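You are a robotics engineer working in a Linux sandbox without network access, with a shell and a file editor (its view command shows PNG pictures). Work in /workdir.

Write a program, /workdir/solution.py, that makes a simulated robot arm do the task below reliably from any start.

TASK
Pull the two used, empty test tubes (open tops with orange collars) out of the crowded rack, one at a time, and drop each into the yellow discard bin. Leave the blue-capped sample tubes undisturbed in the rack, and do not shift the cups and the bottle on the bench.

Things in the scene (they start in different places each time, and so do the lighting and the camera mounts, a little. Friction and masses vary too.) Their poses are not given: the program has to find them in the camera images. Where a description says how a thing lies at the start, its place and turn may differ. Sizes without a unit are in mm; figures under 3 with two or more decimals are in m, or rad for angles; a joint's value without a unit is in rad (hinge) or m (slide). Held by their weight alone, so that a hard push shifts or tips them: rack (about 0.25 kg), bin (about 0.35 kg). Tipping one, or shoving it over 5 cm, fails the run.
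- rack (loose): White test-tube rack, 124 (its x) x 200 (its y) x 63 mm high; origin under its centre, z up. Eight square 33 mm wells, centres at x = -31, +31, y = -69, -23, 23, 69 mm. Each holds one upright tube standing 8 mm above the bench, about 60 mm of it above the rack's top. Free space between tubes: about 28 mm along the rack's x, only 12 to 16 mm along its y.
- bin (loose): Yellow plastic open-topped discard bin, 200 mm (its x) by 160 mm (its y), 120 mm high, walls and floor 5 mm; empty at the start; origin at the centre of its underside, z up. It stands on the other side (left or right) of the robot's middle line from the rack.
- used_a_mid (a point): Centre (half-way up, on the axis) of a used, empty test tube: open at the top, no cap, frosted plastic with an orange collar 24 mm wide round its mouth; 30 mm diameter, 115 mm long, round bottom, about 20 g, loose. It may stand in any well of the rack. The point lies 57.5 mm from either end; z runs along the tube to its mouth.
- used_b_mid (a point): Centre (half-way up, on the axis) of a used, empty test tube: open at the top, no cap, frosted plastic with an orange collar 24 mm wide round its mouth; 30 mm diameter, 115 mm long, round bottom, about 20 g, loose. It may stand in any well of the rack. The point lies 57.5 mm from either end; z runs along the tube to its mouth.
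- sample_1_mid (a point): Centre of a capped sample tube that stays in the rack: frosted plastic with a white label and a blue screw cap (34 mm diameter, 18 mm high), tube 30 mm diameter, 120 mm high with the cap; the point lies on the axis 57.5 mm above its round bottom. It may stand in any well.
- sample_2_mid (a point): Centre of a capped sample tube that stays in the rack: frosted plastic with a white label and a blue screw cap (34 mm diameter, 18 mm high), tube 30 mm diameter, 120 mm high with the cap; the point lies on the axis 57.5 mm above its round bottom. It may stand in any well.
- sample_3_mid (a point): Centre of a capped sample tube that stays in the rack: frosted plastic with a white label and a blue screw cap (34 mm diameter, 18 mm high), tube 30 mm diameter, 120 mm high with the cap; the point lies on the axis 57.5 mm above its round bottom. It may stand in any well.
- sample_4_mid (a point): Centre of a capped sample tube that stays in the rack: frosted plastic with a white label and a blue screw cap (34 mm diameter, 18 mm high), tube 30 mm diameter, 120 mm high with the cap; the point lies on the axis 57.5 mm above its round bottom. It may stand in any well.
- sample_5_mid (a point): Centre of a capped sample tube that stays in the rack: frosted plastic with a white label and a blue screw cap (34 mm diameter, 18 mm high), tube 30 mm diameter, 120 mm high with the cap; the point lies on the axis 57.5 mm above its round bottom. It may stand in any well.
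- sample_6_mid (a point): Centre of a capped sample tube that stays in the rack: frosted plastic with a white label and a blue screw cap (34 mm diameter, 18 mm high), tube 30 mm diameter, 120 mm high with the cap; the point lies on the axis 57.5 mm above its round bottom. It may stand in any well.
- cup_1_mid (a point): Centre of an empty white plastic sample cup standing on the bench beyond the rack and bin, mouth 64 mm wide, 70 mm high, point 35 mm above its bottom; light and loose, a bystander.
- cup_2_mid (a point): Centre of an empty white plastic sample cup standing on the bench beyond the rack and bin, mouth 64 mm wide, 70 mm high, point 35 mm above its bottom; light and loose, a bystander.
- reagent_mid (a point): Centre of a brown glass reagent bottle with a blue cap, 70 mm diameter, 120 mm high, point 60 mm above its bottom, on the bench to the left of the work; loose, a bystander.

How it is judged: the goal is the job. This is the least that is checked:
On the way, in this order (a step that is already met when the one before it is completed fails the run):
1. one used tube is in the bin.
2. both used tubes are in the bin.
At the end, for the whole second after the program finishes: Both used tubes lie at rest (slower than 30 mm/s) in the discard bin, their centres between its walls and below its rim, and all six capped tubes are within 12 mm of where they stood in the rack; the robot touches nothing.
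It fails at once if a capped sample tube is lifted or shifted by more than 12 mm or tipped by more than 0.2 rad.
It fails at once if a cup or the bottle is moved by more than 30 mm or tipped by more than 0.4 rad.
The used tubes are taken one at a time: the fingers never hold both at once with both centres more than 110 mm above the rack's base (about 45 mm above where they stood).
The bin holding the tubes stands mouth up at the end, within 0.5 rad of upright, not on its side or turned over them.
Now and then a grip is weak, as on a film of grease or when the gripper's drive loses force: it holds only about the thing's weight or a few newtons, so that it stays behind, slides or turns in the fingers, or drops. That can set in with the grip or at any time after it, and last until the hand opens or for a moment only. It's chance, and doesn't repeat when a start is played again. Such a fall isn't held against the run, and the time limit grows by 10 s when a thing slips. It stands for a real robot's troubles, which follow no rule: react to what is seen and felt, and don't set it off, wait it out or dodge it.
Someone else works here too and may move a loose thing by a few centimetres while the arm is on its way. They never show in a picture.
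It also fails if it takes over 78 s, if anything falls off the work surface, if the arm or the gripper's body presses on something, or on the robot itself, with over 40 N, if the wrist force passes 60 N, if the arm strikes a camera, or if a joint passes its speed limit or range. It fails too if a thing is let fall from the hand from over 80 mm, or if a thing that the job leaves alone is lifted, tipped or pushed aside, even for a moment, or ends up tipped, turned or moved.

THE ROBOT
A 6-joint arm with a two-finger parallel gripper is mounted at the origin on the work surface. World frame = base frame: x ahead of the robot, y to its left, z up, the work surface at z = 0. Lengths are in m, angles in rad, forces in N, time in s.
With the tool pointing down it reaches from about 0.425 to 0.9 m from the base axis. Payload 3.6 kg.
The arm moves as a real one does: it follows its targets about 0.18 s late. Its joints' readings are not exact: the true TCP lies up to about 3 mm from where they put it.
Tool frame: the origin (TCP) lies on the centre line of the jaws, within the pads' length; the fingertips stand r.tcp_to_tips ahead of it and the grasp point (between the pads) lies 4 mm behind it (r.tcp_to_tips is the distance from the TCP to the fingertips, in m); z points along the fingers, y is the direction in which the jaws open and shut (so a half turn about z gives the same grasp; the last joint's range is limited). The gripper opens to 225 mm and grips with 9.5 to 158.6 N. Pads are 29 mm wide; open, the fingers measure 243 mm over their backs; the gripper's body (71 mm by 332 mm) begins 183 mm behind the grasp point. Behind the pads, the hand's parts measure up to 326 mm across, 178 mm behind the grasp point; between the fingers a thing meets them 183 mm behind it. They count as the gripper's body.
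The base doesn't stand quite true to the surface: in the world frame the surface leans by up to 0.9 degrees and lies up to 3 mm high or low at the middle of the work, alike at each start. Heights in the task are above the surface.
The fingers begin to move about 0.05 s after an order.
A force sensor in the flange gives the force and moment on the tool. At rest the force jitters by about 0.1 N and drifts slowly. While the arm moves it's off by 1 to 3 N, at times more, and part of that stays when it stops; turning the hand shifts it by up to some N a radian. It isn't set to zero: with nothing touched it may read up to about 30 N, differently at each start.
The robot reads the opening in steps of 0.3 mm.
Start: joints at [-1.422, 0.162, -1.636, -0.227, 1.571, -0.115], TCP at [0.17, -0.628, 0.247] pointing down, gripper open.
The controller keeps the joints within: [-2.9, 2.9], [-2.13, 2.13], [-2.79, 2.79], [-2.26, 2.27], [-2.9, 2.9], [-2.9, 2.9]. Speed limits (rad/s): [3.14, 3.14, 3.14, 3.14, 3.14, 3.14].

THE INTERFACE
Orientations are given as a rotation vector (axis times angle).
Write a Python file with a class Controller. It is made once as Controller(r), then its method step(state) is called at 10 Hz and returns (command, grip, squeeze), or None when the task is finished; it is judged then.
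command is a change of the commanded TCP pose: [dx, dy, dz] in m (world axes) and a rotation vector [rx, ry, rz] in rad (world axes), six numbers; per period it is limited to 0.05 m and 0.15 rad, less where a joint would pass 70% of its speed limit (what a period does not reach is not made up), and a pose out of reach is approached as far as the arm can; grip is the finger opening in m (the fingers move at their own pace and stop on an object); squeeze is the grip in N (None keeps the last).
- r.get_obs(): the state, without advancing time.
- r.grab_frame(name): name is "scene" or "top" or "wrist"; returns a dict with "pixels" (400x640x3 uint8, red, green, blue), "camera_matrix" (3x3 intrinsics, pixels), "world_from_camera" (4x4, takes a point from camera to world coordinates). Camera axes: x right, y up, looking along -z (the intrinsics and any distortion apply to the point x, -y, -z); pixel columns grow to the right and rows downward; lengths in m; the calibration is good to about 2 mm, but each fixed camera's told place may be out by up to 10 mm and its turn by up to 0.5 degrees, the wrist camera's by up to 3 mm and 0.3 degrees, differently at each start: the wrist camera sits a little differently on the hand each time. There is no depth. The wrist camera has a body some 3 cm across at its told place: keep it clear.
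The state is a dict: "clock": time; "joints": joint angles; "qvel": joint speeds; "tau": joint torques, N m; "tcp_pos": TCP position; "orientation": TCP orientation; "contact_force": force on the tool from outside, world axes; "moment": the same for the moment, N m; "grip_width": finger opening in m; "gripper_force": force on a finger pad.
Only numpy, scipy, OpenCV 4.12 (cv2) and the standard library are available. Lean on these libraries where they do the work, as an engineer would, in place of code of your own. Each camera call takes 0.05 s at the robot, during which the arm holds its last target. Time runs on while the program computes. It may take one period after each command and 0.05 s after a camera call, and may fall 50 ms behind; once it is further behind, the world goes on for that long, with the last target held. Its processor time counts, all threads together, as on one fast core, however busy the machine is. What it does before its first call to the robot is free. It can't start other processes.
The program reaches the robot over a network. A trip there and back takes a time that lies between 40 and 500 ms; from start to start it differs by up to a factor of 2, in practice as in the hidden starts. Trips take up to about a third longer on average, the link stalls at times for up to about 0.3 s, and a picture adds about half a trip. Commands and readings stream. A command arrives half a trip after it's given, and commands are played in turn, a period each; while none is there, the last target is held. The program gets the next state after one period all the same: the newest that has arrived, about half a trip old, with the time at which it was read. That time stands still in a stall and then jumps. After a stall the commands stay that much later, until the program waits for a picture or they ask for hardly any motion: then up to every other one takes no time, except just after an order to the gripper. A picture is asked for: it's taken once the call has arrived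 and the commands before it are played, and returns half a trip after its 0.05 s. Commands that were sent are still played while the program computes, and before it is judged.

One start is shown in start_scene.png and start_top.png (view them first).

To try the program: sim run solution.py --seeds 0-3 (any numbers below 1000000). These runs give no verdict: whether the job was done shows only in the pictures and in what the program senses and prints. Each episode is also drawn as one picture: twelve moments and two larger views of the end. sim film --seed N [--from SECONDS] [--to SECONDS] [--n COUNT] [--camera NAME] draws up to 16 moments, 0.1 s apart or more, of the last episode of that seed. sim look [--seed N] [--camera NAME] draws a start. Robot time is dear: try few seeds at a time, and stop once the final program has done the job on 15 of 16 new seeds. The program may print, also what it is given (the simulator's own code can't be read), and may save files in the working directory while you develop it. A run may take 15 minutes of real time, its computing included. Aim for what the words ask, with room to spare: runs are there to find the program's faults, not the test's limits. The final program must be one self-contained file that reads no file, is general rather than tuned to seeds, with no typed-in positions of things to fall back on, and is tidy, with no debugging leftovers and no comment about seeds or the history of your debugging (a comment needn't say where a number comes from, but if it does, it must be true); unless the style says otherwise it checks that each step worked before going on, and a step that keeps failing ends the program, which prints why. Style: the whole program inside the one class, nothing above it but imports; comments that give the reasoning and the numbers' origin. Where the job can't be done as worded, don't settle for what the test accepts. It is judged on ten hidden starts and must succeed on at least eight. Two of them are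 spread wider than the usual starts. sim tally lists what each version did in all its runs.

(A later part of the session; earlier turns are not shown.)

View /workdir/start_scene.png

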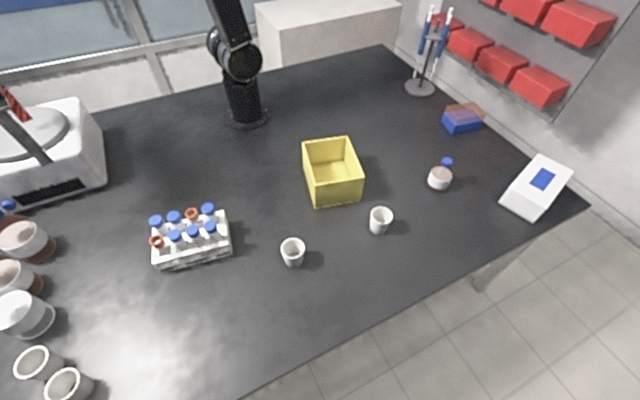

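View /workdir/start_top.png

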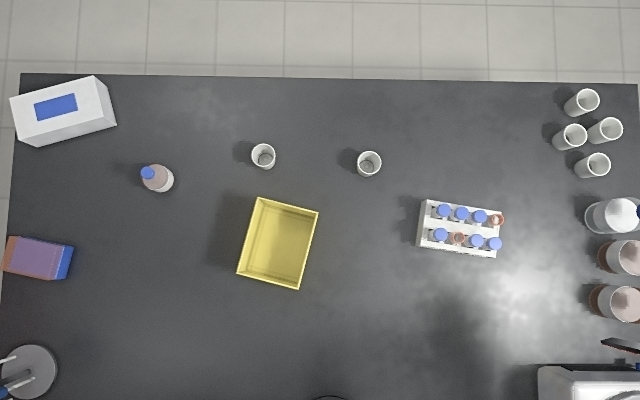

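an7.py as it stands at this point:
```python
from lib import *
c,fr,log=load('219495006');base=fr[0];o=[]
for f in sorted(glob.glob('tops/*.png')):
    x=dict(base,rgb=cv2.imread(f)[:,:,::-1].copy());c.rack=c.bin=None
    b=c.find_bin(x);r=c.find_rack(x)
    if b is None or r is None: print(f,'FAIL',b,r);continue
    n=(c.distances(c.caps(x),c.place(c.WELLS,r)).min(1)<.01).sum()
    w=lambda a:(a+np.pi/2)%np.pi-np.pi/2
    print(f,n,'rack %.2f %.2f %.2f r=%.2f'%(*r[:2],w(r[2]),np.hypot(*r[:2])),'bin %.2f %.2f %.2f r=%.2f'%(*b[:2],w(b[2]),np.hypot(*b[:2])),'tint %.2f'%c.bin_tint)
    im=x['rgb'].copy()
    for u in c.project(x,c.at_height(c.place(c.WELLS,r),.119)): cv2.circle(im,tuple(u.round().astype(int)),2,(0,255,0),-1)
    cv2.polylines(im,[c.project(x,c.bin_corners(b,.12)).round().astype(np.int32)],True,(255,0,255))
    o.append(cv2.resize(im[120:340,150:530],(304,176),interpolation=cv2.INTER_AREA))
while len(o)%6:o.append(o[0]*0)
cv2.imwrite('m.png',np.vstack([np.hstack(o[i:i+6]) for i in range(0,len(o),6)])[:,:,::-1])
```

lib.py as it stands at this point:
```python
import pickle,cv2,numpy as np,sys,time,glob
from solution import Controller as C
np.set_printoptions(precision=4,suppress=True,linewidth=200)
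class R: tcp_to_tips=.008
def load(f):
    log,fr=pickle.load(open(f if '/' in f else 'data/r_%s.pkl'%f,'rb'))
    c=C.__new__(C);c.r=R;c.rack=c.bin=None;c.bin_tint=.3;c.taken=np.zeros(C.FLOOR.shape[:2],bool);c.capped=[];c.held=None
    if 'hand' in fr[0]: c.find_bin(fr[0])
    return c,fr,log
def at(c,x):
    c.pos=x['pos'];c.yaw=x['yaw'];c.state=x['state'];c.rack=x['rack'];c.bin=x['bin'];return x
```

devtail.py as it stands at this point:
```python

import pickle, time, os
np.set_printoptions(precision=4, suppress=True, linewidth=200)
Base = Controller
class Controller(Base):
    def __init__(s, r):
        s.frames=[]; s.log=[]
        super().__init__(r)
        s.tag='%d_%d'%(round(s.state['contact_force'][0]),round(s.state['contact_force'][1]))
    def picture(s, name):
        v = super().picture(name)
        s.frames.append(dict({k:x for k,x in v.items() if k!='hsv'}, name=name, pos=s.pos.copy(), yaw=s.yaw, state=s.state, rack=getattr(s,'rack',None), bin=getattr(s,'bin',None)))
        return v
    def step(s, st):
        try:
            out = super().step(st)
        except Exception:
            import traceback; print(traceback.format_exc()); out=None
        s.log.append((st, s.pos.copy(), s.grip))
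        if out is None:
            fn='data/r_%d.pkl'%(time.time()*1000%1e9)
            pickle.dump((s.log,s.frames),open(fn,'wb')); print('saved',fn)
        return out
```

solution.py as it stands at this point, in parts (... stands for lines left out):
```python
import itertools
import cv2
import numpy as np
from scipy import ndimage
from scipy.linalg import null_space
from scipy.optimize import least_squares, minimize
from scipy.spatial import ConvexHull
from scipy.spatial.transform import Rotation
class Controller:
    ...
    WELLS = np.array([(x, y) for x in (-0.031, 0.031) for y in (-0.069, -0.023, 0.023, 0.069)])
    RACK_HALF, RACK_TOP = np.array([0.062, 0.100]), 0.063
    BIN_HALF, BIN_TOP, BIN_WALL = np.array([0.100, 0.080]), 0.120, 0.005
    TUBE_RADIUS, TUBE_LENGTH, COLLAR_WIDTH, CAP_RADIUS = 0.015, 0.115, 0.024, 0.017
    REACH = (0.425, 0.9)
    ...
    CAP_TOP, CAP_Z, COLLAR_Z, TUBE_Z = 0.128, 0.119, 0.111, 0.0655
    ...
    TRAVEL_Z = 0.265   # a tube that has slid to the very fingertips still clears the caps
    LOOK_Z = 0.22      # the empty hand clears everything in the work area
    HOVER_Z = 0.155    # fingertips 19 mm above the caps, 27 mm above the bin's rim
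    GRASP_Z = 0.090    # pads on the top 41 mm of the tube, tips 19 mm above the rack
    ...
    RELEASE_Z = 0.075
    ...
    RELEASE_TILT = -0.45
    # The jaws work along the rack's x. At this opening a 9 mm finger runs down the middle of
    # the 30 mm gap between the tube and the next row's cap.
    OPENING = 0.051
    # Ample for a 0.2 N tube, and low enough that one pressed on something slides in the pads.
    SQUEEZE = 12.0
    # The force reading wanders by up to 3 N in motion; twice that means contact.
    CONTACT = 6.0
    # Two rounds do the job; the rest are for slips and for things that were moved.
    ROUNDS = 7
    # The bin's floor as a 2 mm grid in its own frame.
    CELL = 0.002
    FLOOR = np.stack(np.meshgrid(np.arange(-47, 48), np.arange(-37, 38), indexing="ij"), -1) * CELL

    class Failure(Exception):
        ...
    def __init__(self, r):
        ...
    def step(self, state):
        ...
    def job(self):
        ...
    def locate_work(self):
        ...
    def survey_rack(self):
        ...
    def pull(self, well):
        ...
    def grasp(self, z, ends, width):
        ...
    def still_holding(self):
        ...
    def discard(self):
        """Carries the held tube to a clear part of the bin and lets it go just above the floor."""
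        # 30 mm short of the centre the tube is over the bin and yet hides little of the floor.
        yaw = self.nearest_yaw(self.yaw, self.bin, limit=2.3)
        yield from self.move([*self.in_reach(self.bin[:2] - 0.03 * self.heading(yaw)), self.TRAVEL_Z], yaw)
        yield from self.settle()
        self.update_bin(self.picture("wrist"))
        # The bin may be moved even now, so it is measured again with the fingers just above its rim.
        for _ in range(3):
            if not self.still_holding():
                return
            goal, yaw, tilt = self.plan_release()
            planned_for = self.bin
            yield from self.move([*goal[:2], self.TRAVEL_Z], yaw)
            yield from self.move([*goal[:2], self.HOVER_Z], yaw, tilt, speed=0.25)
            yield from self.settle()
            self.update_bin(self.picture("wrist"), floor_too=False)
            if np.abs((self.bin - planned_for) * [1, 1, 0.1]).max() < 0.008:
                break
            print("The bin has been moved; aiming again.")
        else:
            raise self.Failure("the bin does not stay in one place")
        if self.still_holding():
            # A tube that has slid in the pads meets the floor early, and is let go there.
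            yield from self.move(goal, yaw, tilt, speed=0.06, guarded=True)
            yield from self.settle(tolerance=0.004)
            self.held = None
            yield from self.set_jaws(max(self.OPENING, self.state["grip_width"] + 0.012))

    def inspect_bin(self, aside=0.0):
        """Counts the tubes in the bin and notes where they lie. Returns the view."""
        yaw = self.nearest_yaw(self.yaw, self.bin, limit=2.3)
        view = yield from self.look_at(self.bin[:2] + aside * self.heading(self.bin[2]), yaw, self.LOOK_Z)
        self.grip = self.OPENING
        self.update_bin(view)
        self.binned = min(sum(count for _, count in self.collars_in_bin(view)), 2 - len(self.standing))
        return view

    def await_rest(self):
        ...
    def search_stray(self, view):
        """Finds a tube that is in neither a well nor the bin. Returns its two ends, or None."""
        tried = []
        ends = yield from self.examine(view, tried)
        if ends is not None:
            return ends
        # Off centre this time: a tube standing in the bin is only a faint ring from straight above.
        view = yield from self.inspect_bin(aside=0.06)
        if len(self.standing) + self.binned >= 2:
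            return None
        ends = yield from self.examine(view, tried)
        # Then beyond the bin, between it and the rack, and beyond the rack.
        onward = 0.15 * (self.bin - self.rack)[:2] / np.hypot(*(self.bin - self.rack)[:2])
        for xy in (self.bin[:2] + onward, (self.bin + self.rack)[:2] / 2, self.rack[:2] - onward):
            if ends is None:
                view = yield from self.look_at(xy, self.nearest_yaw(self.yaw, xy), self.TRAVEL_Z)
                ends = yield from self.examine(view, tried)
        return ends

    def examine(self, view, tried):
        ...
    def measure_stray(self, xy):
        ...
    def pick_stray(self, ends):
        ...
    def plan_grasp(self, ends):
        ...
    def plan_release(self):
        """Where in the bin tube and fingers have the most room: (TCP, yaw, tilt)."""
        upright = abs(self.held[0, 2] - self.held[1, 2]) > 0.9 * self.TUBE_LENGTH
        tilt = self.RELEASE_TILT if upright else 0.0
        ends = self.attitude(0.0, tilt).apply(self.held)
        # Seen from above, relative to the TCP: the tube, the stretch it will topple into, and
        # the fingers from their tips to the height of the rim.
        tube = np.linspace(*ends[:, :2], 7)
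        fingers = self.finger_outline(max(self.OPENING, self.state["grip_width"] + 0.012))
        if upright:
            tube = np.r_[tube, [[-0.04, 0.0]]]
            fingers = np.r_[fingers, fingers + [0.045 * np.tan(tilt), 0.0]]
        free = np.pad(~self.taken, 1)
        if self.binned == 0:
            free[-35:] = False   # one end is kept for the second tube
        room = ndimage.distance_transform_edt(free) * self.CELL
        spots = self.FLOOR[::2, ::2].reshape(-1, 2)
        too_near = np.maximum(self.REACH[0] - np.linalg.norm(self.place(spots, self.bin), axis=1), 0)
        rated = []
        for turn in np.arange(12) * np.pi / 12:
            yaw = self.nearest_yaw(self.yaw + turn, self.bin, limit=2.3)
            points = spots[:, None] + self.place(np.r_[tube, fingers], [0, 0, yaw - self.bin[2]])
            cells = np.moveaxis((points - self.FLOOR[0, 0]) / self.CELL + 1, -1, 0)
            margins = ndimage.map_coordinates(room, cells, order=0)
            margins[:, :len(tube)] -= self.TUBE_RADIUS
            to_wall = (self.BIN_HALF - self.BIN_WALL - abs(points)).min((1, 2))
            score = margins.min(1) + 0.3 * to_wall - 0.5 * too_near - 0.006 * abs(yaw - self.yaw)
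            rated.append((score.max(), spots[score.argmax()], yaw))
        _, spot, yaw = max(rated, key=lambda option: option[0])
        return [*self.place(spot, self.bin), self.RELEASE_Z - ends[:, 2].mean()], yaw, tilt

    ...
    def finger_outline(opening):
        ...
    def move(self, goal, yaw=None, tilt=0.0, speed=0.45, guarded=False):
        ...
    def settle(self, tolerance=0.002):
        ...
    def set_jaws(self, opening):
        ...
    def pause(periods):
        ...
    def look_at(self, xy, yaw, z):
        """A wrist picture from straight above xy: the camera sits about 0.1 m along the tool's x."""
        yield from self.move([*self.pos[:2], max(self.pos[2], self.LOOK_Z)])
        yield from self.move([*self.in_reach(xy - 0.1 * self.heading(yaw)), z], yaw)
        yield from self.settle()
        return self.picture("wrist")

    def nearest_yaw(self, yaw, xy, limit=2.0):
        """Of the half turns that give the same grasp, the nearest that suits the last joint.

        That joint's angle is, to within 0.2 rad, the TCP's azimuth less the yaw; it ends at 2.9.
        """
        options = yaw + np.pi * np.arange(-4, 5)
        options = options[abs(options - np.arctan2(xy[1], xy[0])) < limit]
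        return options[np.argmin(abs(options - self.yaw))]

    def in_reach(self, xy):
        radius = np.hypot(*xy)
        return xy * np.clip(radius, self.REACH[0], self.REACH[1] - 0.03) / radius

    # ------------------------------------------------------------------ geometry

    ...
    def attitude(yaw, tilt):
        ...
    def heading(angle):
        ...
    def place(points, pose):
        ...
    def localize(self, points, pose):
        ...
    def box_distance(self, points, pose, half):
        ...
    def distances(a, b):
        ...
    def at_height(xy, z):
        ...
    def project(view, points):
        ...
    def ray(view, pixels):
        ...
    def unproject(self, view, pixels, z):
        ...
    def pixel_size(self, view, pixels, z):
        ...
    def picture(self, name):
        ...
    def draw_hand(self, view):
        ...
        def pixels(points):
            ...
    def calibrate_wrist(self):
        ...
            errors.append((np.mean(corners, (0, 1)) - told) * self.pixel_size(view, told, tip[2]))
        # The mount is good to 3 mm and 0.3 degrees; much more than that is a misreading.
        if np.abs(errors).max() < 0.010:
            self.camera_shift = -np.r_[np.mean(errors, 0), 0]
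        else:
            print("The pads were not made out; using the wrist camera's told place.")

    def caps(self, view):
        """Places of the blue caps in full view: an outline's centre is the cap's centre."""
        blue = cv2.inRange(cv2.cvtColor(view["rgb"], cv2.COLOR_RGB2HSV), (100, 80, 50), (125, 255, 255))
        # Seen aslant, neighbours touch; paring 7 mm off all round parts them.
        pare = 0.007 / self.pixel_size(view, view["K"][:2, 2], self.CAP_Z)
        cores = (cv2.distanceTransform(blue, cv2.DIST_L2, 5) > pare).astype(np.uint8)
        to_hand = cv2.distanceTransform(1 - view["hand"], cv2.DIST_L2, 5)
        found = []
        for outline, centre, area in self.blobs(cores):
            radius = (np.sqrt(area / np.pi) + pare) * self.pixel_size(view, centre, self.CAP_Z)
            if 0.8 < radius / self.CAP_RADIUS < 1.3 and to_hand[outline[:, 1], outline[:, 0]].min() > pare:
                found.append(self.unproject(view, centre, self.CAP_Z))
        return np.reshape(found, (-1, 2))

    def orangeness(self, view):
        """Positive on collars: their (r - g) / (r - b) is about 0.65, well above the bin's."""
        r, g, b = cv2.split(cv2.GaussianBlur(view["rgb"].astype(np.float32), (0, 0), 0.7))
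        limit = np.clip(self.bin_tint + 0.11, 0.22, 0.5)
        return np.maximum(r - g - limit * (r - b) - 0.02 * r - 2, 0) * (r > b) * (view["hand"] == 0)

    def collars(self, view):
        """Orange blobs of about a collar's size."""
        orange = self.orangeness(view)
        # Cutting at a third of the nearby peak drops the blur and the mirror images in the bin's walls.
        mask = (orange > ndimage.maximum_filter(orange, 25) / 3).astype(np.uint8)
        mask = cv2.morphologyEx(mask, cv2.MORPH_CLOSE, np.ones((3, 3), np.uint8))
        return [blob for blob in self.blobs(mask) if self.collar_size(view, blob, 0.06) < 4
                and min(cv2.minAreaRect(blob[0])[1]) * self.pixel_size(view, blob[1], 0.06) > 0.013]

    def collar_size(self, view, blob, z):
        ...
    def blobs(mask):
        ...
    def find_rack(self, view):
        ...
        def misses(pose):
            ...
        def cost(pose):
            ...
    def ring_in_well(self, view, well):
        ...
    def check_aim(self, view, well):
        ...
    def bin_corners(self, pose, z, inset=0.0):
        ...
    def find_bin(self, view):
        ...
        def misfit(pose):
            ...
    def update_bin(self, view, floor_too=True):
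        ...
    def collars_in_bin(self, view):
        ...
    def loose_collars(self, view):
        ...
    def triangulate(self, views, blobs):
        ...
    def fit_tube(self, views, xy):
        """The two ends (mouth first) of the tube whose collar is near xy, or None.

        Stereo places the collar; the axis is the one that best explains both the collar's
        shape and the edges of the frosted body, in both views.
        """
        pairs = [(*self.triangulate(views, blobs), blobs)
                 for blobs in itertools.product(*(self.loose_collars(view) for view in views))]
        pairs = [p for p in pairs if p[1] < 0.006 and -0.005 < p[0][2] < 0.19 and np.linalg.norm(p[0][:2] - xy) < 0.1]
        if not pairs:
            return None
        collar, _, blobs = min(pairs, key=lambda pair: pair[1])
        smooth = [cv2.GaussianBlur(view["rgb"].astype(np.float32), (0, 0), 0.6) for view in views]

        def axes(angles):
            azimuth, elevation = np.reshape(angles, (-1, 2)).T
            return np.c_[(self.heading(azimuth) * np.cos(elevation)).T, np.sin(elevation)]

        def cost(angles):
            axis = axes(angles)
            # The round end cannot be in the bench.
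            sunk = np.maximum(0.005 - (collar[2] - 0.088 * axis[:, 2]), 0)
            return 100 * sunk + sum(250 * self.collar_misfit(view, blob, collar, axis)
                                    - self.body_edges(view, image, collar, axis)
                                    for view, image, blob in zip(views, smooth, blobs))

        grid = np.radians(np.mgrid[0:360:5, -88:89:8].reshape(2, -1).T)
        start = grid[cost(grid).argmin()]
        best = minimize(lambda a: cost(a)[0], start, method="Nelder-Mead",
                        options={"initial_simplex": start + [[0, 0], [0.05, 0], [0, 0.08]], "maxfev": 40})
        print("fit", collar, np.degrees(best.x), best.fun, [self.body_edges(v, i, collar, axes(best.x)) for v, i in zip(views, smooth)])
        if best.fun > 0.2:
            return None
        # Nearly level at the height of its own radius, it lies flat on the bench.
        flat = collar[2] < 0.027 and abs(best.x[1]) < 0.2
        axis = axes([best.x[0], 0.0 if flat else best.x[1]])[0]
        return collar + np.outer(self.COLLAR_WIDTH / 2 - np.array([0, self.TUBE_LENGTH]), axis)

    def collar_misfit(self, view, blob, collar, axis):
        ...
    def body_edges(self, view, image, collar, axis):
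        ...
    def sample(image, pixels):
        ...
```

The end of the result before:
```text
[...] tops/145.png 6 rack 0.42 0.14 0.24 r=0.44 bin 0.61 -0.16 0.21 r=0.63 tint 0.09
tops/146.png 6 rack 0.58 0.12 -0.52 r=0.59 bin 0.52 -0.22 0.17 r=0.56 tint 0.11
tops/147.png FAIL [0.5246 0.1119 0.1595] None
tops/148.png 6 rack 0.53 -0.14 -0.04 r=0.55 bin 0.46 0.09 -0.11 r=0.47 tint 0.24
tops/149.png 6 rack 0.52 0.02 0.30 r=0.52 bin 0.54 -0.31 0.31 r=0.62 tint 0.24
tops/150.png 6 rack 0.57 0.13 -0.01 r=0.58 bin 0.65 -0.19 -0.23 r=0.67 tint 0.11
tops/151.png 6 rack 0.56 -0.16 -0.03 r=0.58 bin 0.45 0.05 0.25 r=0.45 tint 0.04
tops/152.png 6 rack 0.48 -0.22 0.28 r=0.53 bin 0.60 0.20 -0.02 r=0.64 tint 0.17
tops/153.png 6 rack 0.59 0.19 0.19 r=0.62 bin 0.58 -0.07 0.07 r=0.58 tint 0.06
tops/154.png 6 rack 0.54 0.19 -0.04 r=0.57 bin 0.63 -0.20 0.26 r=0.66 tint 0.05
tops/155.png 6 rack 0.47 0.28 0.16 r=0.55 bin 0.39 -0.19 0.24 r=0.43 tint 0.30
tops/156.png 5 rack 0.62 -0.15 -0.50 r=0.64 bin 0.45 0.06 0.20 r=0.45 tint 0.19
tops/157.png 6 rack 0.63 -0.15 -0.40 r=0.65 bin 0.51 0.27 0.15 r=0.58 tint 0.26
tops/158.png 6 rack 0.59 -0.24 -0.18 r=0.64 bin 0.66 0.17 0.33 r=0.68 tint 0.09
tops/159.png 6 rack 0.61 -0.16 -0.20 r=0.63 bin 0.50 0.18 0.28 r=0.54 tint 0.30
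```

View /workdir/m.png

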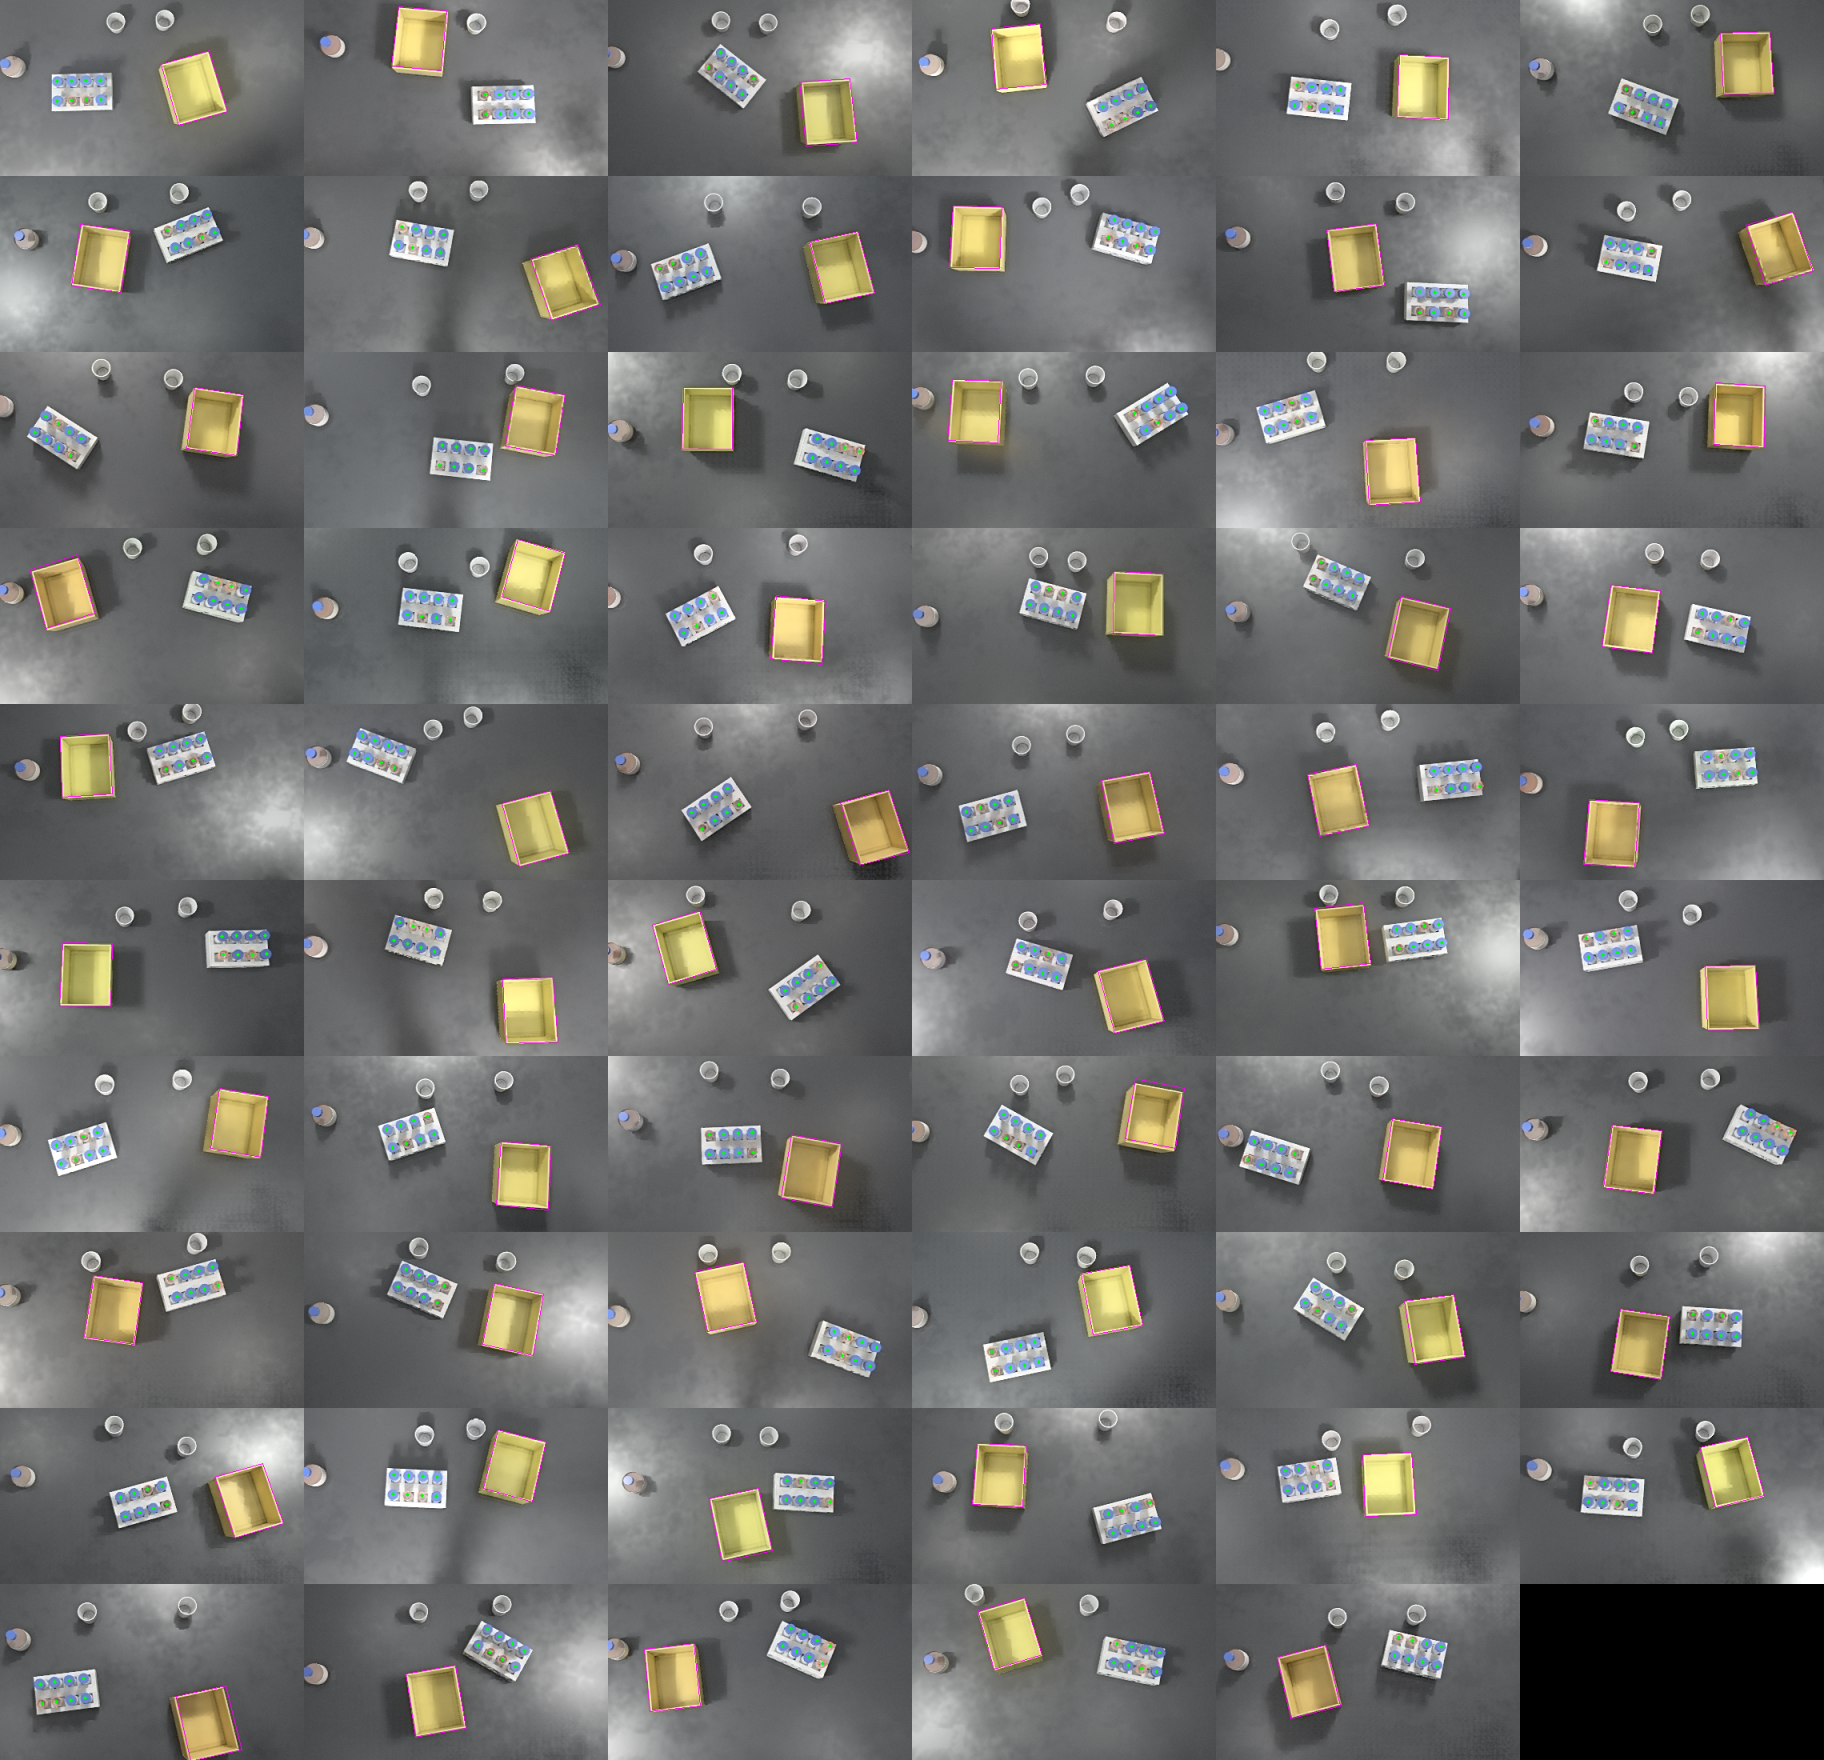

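```bash
cd /workdir; python3 -c "
import cv2,numpy as np
o=[]
for s in (147,110,156):
    im=cv2.imread('tops/%d.png'%s);h=cv2.cvtColor(im,cv2.COLOR_BGR2HSV)
    m=cv2.inRange(h,(100,80,50),(125,255,255));m2=cv2.inRange(h,(100,45,50),(125,255,255))
    a=[im,cv2.cvtColor(m,8),cv2.cvtColor(m2,8)]
    o.append(np.hstack([cv2.resize(x[160:320,330:510],None,fx=3,fy=3,interpolation=cv2.INTER_NEAREST) for x in a]))
    print(np.percentile(h[160:320,330:510][m2[160:320,330:510]>0],[10,50,90],axis=0))
cv2.imwrite('z.png',np.vstack(o))"
```

View /workdir/z.png

```text
[[113.  48. 118.]
 [113.  62. 235.]
 [114.  81. 251.]]
[[112.  58. 143.]
 [113.  86. 218.]
 [113. 108. 237.]]
[[113.   56.  141.9]
 [113.   89.  197. ]
 [114.  110.  215. ]]
```

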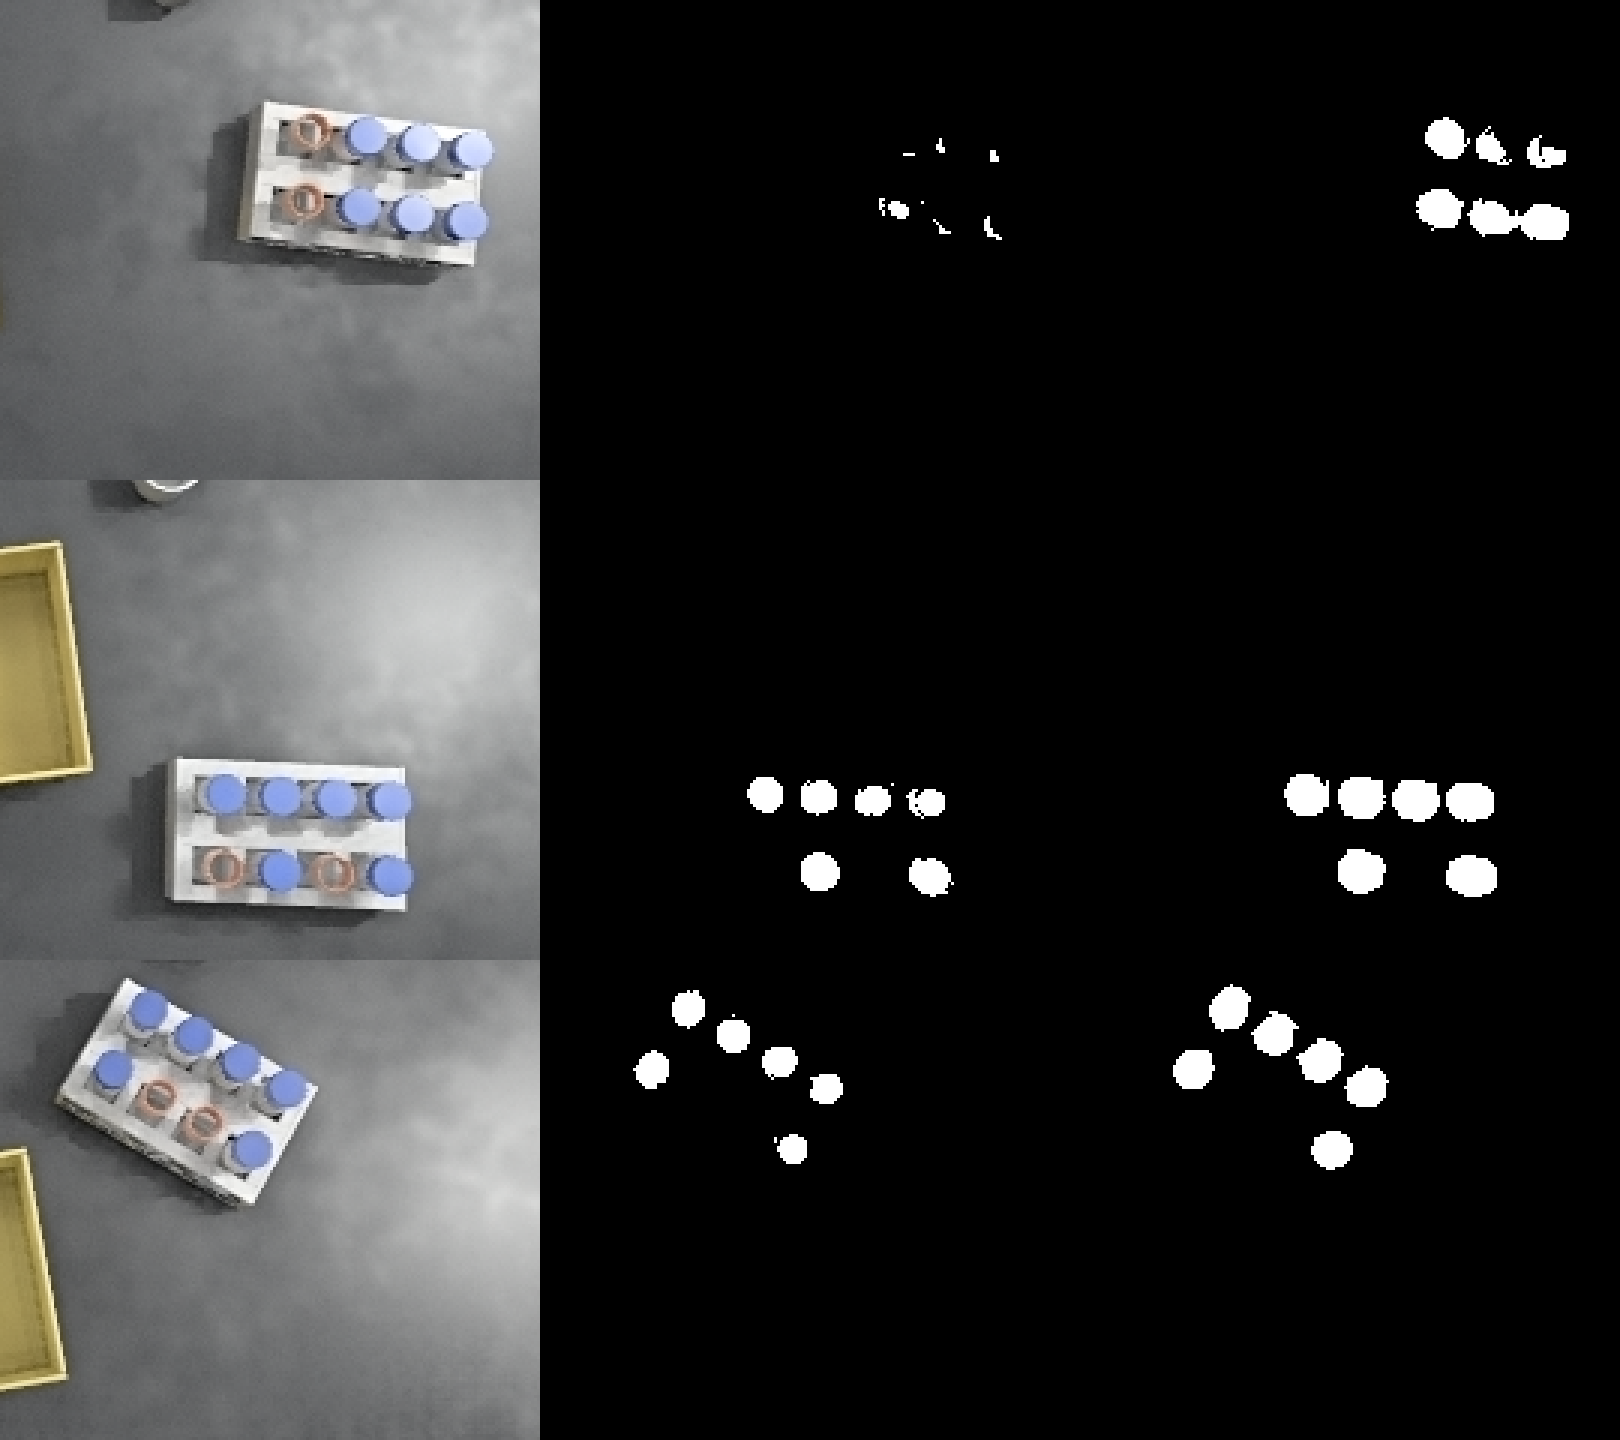

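```bash
cd /workdir; python3 - <<'E'
s=open('solution.py').read()
def between(a,b,new):
    global s
    i=s.index(a);j=s.index(b,i) if b else len(s)
    s=s[:i]+new+s[j:]
between('    def caps(self','    def orangeness','''    def caps(self, view):
        """Places of the blue caps in full view: an outline's centre is the cap's centre."""
        r, g, b = cv2.split(view["rgb"].astype(np.float32))
        blueness = b - np.maximum(r, g)
        # Seen aslant, neighbours touch; paring 7 mm off all round parts them.
        pare = 0.007 / self.pixel_size(view, view["K"][:2, 2], self.CAP_Z)
        to_hand = cv2.distanceTransform(1 - view["hand"], cv2.DIST_L2, 5)
        rated = []
        # Glare can wash a cap out, so each is cut at the level that best gives it its known size
        # (a little over the top's, since some of its side shows).
        for level in (50, 33, 22, 14):
            depth = cv2.distanceTransform((blueness > level).astype(np.uint8), cv2.DIST_L2, 5)
            for outline, centre, area in self.blobs((depth > pare).astype(np.uint8)):
                radius = (np.sqrt(area / np.pi) + pare) * self.pixel_size(view, centre, self.CAP_Z)
                misfit = abs(radius / self.CAP_RADIUS - 1.05)
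                if misfit < 0.22 and to_hand[outline[:, 1], outline[:, 0]].min() > pare:
                    rated.append((misfit, self.unproject(view, centre, self.CAP_Z)))
        found = np.zeros((0, 2))
        for _, xy in sorted(rated, key=lambda pair: pair[0]):
            if (np.linalg.norm(found - xy, axis=1) > self.CAP_RADIUS).all():
                found = np.r_[found, [xy]]
        return found

''')
open('solution.py','w').write(s)
E
python3 an7.py | awk '$2!=6'; cat > an8.py <<'E'
from lib import *
for f in sorted(glob.glob('data/r_219[45]*.pkl')):
    c,fr,log=load(f)
    for i in (2,3):
        x=at(c,fr[i]);t=time.process_time()
        if i==2: c.rack=c.find_rack(x)
        w=c.place(c.WELLS,c.rack);caps=c.caps(x);d=caps[:,None]-w;e=d[np.arange(len(caps)),np.linalg.norm(d,axis=2).argmin(1)]
        print(f,i,(e@c.heading(c.yaw+np.pi/2)*1e3).round(1),[(k,c.ring_in_well(x,k)*1e3) for k in range(8) if c.ring_in_well(x,k) is not None],round(time.process_time()-t,2))
    q=np.array([s['joints'] for s,p,g in log]);P=np.array([s['tcp_pos'] for s,p,g in log]);print(q.min(0),q.max(0),np.hypot(P[:,0],P[:,1]).min())
E
python3 an8.py | sed 's/array//g'
```

```text
data/r_219485051.pkl 2 [ 0.3 -0.1 -0.1  0.   0.1 -0.2] [(5, ([-1.,  0.])), (6, ([0., 0.]))] 0.11
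data/r_219485051.pkl 3 [-2.2 -1.5 -1.8] [(5, ([-3.,  2.])), (6, ([-3.,  1.]))] 0.08
[-1.4223  0.1618 -1.793  -0.4817  1.5689 -0.1153] [ 0.3578  0.2878 -1.4178 -0.1346  1.5709  1.6876] 0.6497165386608715
data/r_219493818.pkl 2 [ 0.2 -0.3  0.1  0.  -0.2  0.1] [(3, ([ 0., -1.])), (5, ([0., 0.]))] 0.06
data/r_219493818.pkl 3 [ 0.  -0.2 -0.6  0.  -0.1] [(3, ([0., 1.])), (5, ([0., 2.]))] 0.04
[-1.4223 -0.2633 -2.3873 -0.7652  1.1714 -0.1153] [ 0.2728  0.5081 -1.4651 -0.1319  1.5709  2.1361] 0.46980403716486385
data/r_219495006.pkl 2 [ 0.4 -0.4 -0.3  0.4 -0.1 -0.1] [(0, ([1., 1.])), (3, ([ 0., -1.]))] 0.06
data/r_219495006.pkl 3 [-0.1 -1.  -0.1 -1.1 -1.1] [(0, ([0., 2.])), (3, ([ 0., -1.]))] 0.04
[-1.4223 -0.2391 -2.3105 -0.7664  1.1305 -0.1153] [ 0.4748  0.5233 -1.4046 -0.1318  1.5709  2.143 ] 0.483662483265423
data/r_219496264.pkl 2 [-0.1 -0.   0.1 -0.1  0.2 -0.1] [(2, ([0., 0.])), (7, ([ 0., -1.]))] 0.07
data/r_219496264.pkl 3 [-0.6 -0.6 -0.5 -0.5 -0.2] [(0, ([ 1., -1.])), (5, ([1., 0.]))] 0.05
[-1.4223 -0.3105 -2.4267 -0.7627  1.5708 -2.6396] [ 0.2173  0.2816 -1.6363  0.0584  1.8853 -0.1153] 0.45167451001950953
data/r_219589586.pkl 2 [ 0.4 -0.4 -0.3 -0.   0.4 -0.1] [(0, ([1., 1.])), (3, ([ 0., -1.]))] 0.07
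data/r_219589586.pkl 3 [-1.1 -0.2 -0.1 -1.1 -1.1] [(0, ([0., 2.])), (3, ([ 0., -1.]))] 0.05
[-1.4223 -0.2487 -2.312  -0.7665  1.1328 -0.1153] [ 0.476   0.5672 -1.2958  0.0453  1.5709  2.2974] 0.4807056573435023
data/r_219591583.pkl 2 [ 0.3 -0.1 -0.1  0.   0.1 -0.2] [(5, ([-1.,  0.])), (6, ([0., 0.]))] 0.06
data/r_219591583.pkl 3 [-2.2 -1.5 -1.8] [(5, ([-3.,  2.])), (6, ([-3.,  1.]))] 0.04
[-1.4223 -0.3687 -2.3038 -1.0038  1.5691 -2.1669] [ 0.3578  0.3552 -1.4183 -0.1347  1.9585  1.6876] 0.4280727189210325
data/r_219593486.pkl 2 [-0.3  0.2  0.2 -0.2  0.2 -0.1] [(1, ([0., 0.])), (4, ([0., 1.]))] 0.07
data/r_219593486.pkl 3 [ 0.1  0.8  1.1  1.1  0.3 -0. ] [(1, ([2., 2.])), (4, ([1., 4.]))] 0.05
[-1.4223 -0.1803 -2.2056 -0.982   1.5692 -2.0746] [ 0.2206  0.4545 -1.4402 -0.14    1.9865  2.0745] 0.4989442648600501
data/r_219598614.pkl 2 [ 0.   0.1  0.2  0.1 -0.  -0.4] [(1, ([0., 0.])), (6, ([0., 0.]))] 0.06
data/r_219598614.pkl 3 [-0.6 -0.5 -1.  -1.1] [(1, ([ 1., -1.])), (6, ([ 0., -2.]))] 0.04
[-1.4223 -0.3249 -2.47   -1.1116  1.5699 -2.4957] [ 0.1264  0.3525 -1.593   0.0335  1.8547  0.5302] 0.4424274531793693
```

```bash
cd /workdir; python3 - <<'E'
s=open('solution.py').read()
def rep(a,b):
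    global s
    assert s.count(a)==1,a
    s=s.replace(a,b)
def between(a,b,new):
    global s
    i=s.index(a);j=s.index(b,i) if b else len(s)
    s=s[:i]+new+s[j:]
s=s.replace('self.nearest_yaw(self.yaw, self.bin, limit=2.3)','self.easy_yaw(self.bin)')
rep('self.nearest_yaw(self.yaw, xy), self.TRAVEL_Z','self.easy_yaw(xy), self.TRAVEL_Z')
between('    def nearest_yaw','    def in_reach','''    def nearest_yaw(self, yaw, xy):
        """Of the half turns that give the same grasp at xy, the nearest that suits the last joint."""
        options = yaw + np.pi * np.arange(-4, 5)
        options = options[abs(options - np.arctan2(xy[1], xy[0])) <= self.YAW_RANGE]
        return options[np.argmin(abs(options - self.yaw))]

    def easy_yaw(self, xy):
        """Where any yaw will do: the present one, as far as the last joint allows at xy."""
        azimuth = np.arctan2(xy[1], xy[0])
        return np.clip(self.yaw, azimuth - 0.9 * self.YAW_RANGE, azimuth + 0.9 * self.YAW_RANGE)

''')
rep('''    # Two rounds do the job''','''    # The last joint (2.9 rad either way) takes up the yaw less the TCP's azimuth, plus up to
    # 0.6 rad from the arm's sideways offset and the release tilt.
    YAW_RANGE = 2.1
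    # Two rounds do the job''')
between('        too_near = np.maximum','        _, spot, yaw','''        places = self.place(spots, self.bin)
        rated = []
        for turn in np.arange(12) * np.pi / 12:
            yaw = self.nearest_yaw(self.yaw + turn, self.bin)
            points = spots[:, None] + self.place(np.r_[tube, fingers], [0, 0, yaw - self.bin[2]])
            cells = np.moveaxis((points - self.FLOOR[0, 0]) / self.CELL + 1, -1, 0)
            margins = ndimage.map_coordinates(room, cells, order=0)
            margins[:, :len(tube)] -= self.TUBE_RADIUS
            to_wall = (self.BIN_HALF - self.BIN_WALL - abs(points)).min((1, 2))
            # Tilting swings the wrist, some 0.45 m up the tool; it too should stay within reach.
            radii = np.linalg.norm([places, places + 0.45 * np.sin(tilt) * self.heading(yaw)], axis=2)
            strain = abs(radii - np.clip(radii, self.REACH[0], self.REACH[1] - 0.05)).sum(0)
            # Room comes first; a radian of turning costs time and counts as 6 mm of it.
            score = margins.min(1) + 0.3 * to_wall - 0.5 * strain - 0.006 * abs(yaw - self.yaw)
            rated.append((score.max(), places[score.argmax()], yaw))
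''')
rep('''        _, spot, yaw = max(rated, key=lambda option: option[0])
        return [*self.place(spot, self.bin), self''','''        _, xy, yaw = max(rated, key=lambda option: option[0])
        return [*xy, self''')
between('        print("fit"','        if best.fun','')
open('solution.py','w').write(s)
s=open('devtail.py').read()
s=s.replace('''    def step(s, st):''','''    def fit_tube(s,v,xy):
        e=super().fit_tube(v,xy); print('fit',xy,None if e is None else e.ravel()); return e
    def plan_grasp(s,e):
        g=super().plan_grasp(e); print('grasp',g); return g
    def step(s, st):''').replace("print('saved',fn)","print('saved',fn,'shift',s.camera_shift*1e3,'|q|max',np.abs([l[0]['joints'] for l in s.log]).max(0).round(2))")
open('devtail.py','w').write(s)
E
cat solution.py devtail.py > dev.py; sim run dev.py --seeds 145,147,155,115
```

```text
seed 145: ran (38.74 s)
  peaks (forces smoothed over 0.04 s; joint_speed as a share of its limit): {'wrist_N': 5.2, 'joint_speed': 0.44}
  printed:
    Done: both used tubes are at rest in the bin.
    saved data/r_219960930.pkl shift [-2.1322 -3.6934 -0.    ] |q|max [1.42 0.41 2.46 1.18 1.57 1.74]
seed 147: ran (36.83 s)
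  peaks (forces smoothed over 0.04 s; joint_speed as a share of its limit): {'wrist_N': 4.75, 'joint_speed': 0.3}; upsets: ['bin was moved 27 mm at 9.5 s']
  printed:
    Done: both used tubes are at rest in the bin.
    saved data/r_219960915.pkl shift [-1.6941 -0.2798 -0.    ] |q|max [1.42 0.35 2.19 0.72 1.57 1.87]
seed 155: ran (40.01 s)
  peaks (forces smoothed over 0.04 s; joint_speed as a share of its limit): {'wrist_N': 4.71, 'joint_speed': 0.32}
  printed:
    Done: both used tubes are at rest in the bin.
    saved data/r_219965022.pkl shift [-0.9164 -2.7288 -0.    ] |q|max [1.42 0.4  2.53 0.85 1.57 1.95]
seed 115: ran (45.5 s)
  peaks (forces smoothed over 0.04 s; joint_speed as a share of its limit): {'wrist_N': 5.8, 'joint_speed': 0.31}
  printed:
    Done: both used tubes are at rest in the bin.
    saved data/r_219971430.pkl shift [-0.5508  1.9775 -0.    ] |q|max [1.42 0.44 1.95 0.76 1.57 2.13]
seed 115 drawn, picture: /workdir/pics/film_20_115.png
seed 145 drawn, picture: /workdir/pics/film_20_145.png
seed 147 drawn, picture: /workdir/pics/film_20_147.png
seed 155 drawn, picture: /workdir/pics/film_20_155.png
4 run
```

```bash
cd /workdir; (cat solution.py devtail.py; echo 'SALT=3;RANGE=(0.018,0.045)'; cat droptail.py) > devdrop.py; sim run devdrop.py --seeds 10-13
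(cat solution.py devtail.py; cat <<'E'

Logged = Controller
class Controller(Logged):
    """Development only: first tube let go high over the bin; second held 30 mm lower than believed."""
    count=0
    def grasp(s,z,ends,width):
        s.count+=1
        d=.03 if s.count==2 else 0
        yield from super().grasp(z+d,ends+[0,0,d],width)
    def plan_release(s):
        if s.count==1: s.n=3; print('forced drop',s.state['clock'])
        return super().plan_release()
    n=0
    def step(s,st):
        out=super().step(st)
        if out is not None and s.n>0:
            s.n-=1; return out[0],.036,out[2]
        return out
E
) > devslide.py; sim run devslide.py --seeds 1,14
```

```text
seed 10: ran (49.83 s)
  peaks (forces smoothed over 0.04 s; joint_speed as a share of its limit): {'wrist_N': 4.96, 'joint_speed': 0.26}
  printed:
    forced drop 0.03487757759832601 9.4
    The tube slipped out of the fingers.
    Stopped: a used tube is neither in the rack nor in the bin nor in sight
    saved data/r_220039264.pkl shift [ 1.3226 -2.2149 -0.    ] |q|max [1.42 0.29 2.14 0.74 1.9  2.37]
seed 11: ran (78.43 s)
  peaks (forces smoothed over 0.04 s; joint_speed as a share of its limit): {'wrist_N': 5.58, 'joint_speed': 0.41}
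  printed:
    forced drop 0.04134953484944784 10.1667
    The tube slipped out of the fingers.
    fit [ 0.4221 -0.0822] [ 0.4202 -0.0797  0.0166  0.347   0.009   0.0166]
    grasp (array([ 0.3836, -0.0354,  0.0176]), np.float64(-0.8811790794678727), 0.03, 0.05)
    The tube slipped out of the fingers.
    fit [ 0.4172 -0.0828] [ 0.4145 -0.0802  0.0153  0.3419  0.0059  0.0383]
    grasp (array([ 0.3782, -0.0371,  0.0278]), np.float64(-0.8702394113489175), 0.03, 0.05)
    Done: both used tubes are at rest in the bin.
    saved data/r_220071823.pkl shift [-3.1999 -3.3822 -0.    ] |q|max [1.42 0.51 2.72 1.13 1.98 2.06]
seed 12: ran (19.24 s, 0.05 s of it while the program computed)
  peaks (forces smoothed over 0.04 s; joint_speed as a share of its limit): {'wrist_N': 4.12, 'joint_speed': 0.25}
  printed:
    forced drop 0.026828251468350137 8.975
    The tube slipped out of the fingers.
    fit [ 0.571 -0.127] [ 0.5875 -0.1327  0.1433  0.5003 -0.1046  0.0738]
    Stopped: the dropped tube lies where the fingers cannot get at it safely
    saved data/r_220008734.pkl shift [-1.1386 -1.122  -0.    ] |q|max [1.42 0.38 2.2  0.76 1.57 1.84]
seed 13: ran (57.27 s)
  peaks (forces smoothed over 0.04 s; joint_speed as a share of its limit): {'wrist_N': 5.95, 'joint_speed': 0.34}; upsets: ['bin was moved 32 mm at 10.2 s']
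  printed:
    forced drop 0.032530437489742464 9.0083
    The tube slipped out of the fingers.
    Stopped: a used tube is neither in the rack nor in the bin nor in sight
    saved data/r_220050784.pkl shift [-3.5025 -1.6328 -0.    ] |q|max [1.42 0.4  2.08 0.73 1.57 2.03]
seed 10 drawn, picture: /workdir/pics/film_24_10.png
seed 11 drawn, picture: /workdir/pics/film_24_11.png
seed 12 drawn, picture: /workdir/pics/film_24_12.png
seed 13 drawn, picture: /workdir/pics/film_24_13.png
4 run
seed 1: ran (36.27 s)
  peaks (forces smoothed over 0.04 s; joint_speed as a share of its limit): {'wrist_N': 6.49, 'joint_speed': 0.28}
  printed:
    forced drop 11.5583
    The tube slipped out of the fingers.
    Done: both used tubes are at rest in the bin.
    saved data/r_220115102.pkl shift [ 0.8812 -3.0567 -0.    ] |q|max [1.42 0.43 2.23 0.7  1.57 2.13]
seed 14: ran (47.59 s)
  peaks (forces smoothed over 0.04 s; joint_speed as a share of its limit): {'wrist_N': 6.71, 'joint_speed': 0.31}
  printed:
    forced drop 9.9833
    The tube slipped out of the fingers.
    Stopped: a used tube is neither in the rack nor in the bin nor in sight
    saved data/r_220127957.pkl shift [-1.5859 -2.4607 -0.    ] |q|max [1.42 0.4  2.01 0.71 1.57 1.92]
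seed 1 drawn, picture: /workdir/pics/film_26_1.png
seed 14 drawn, picture: /workdir/pics/film_26_14.png
2 run
```

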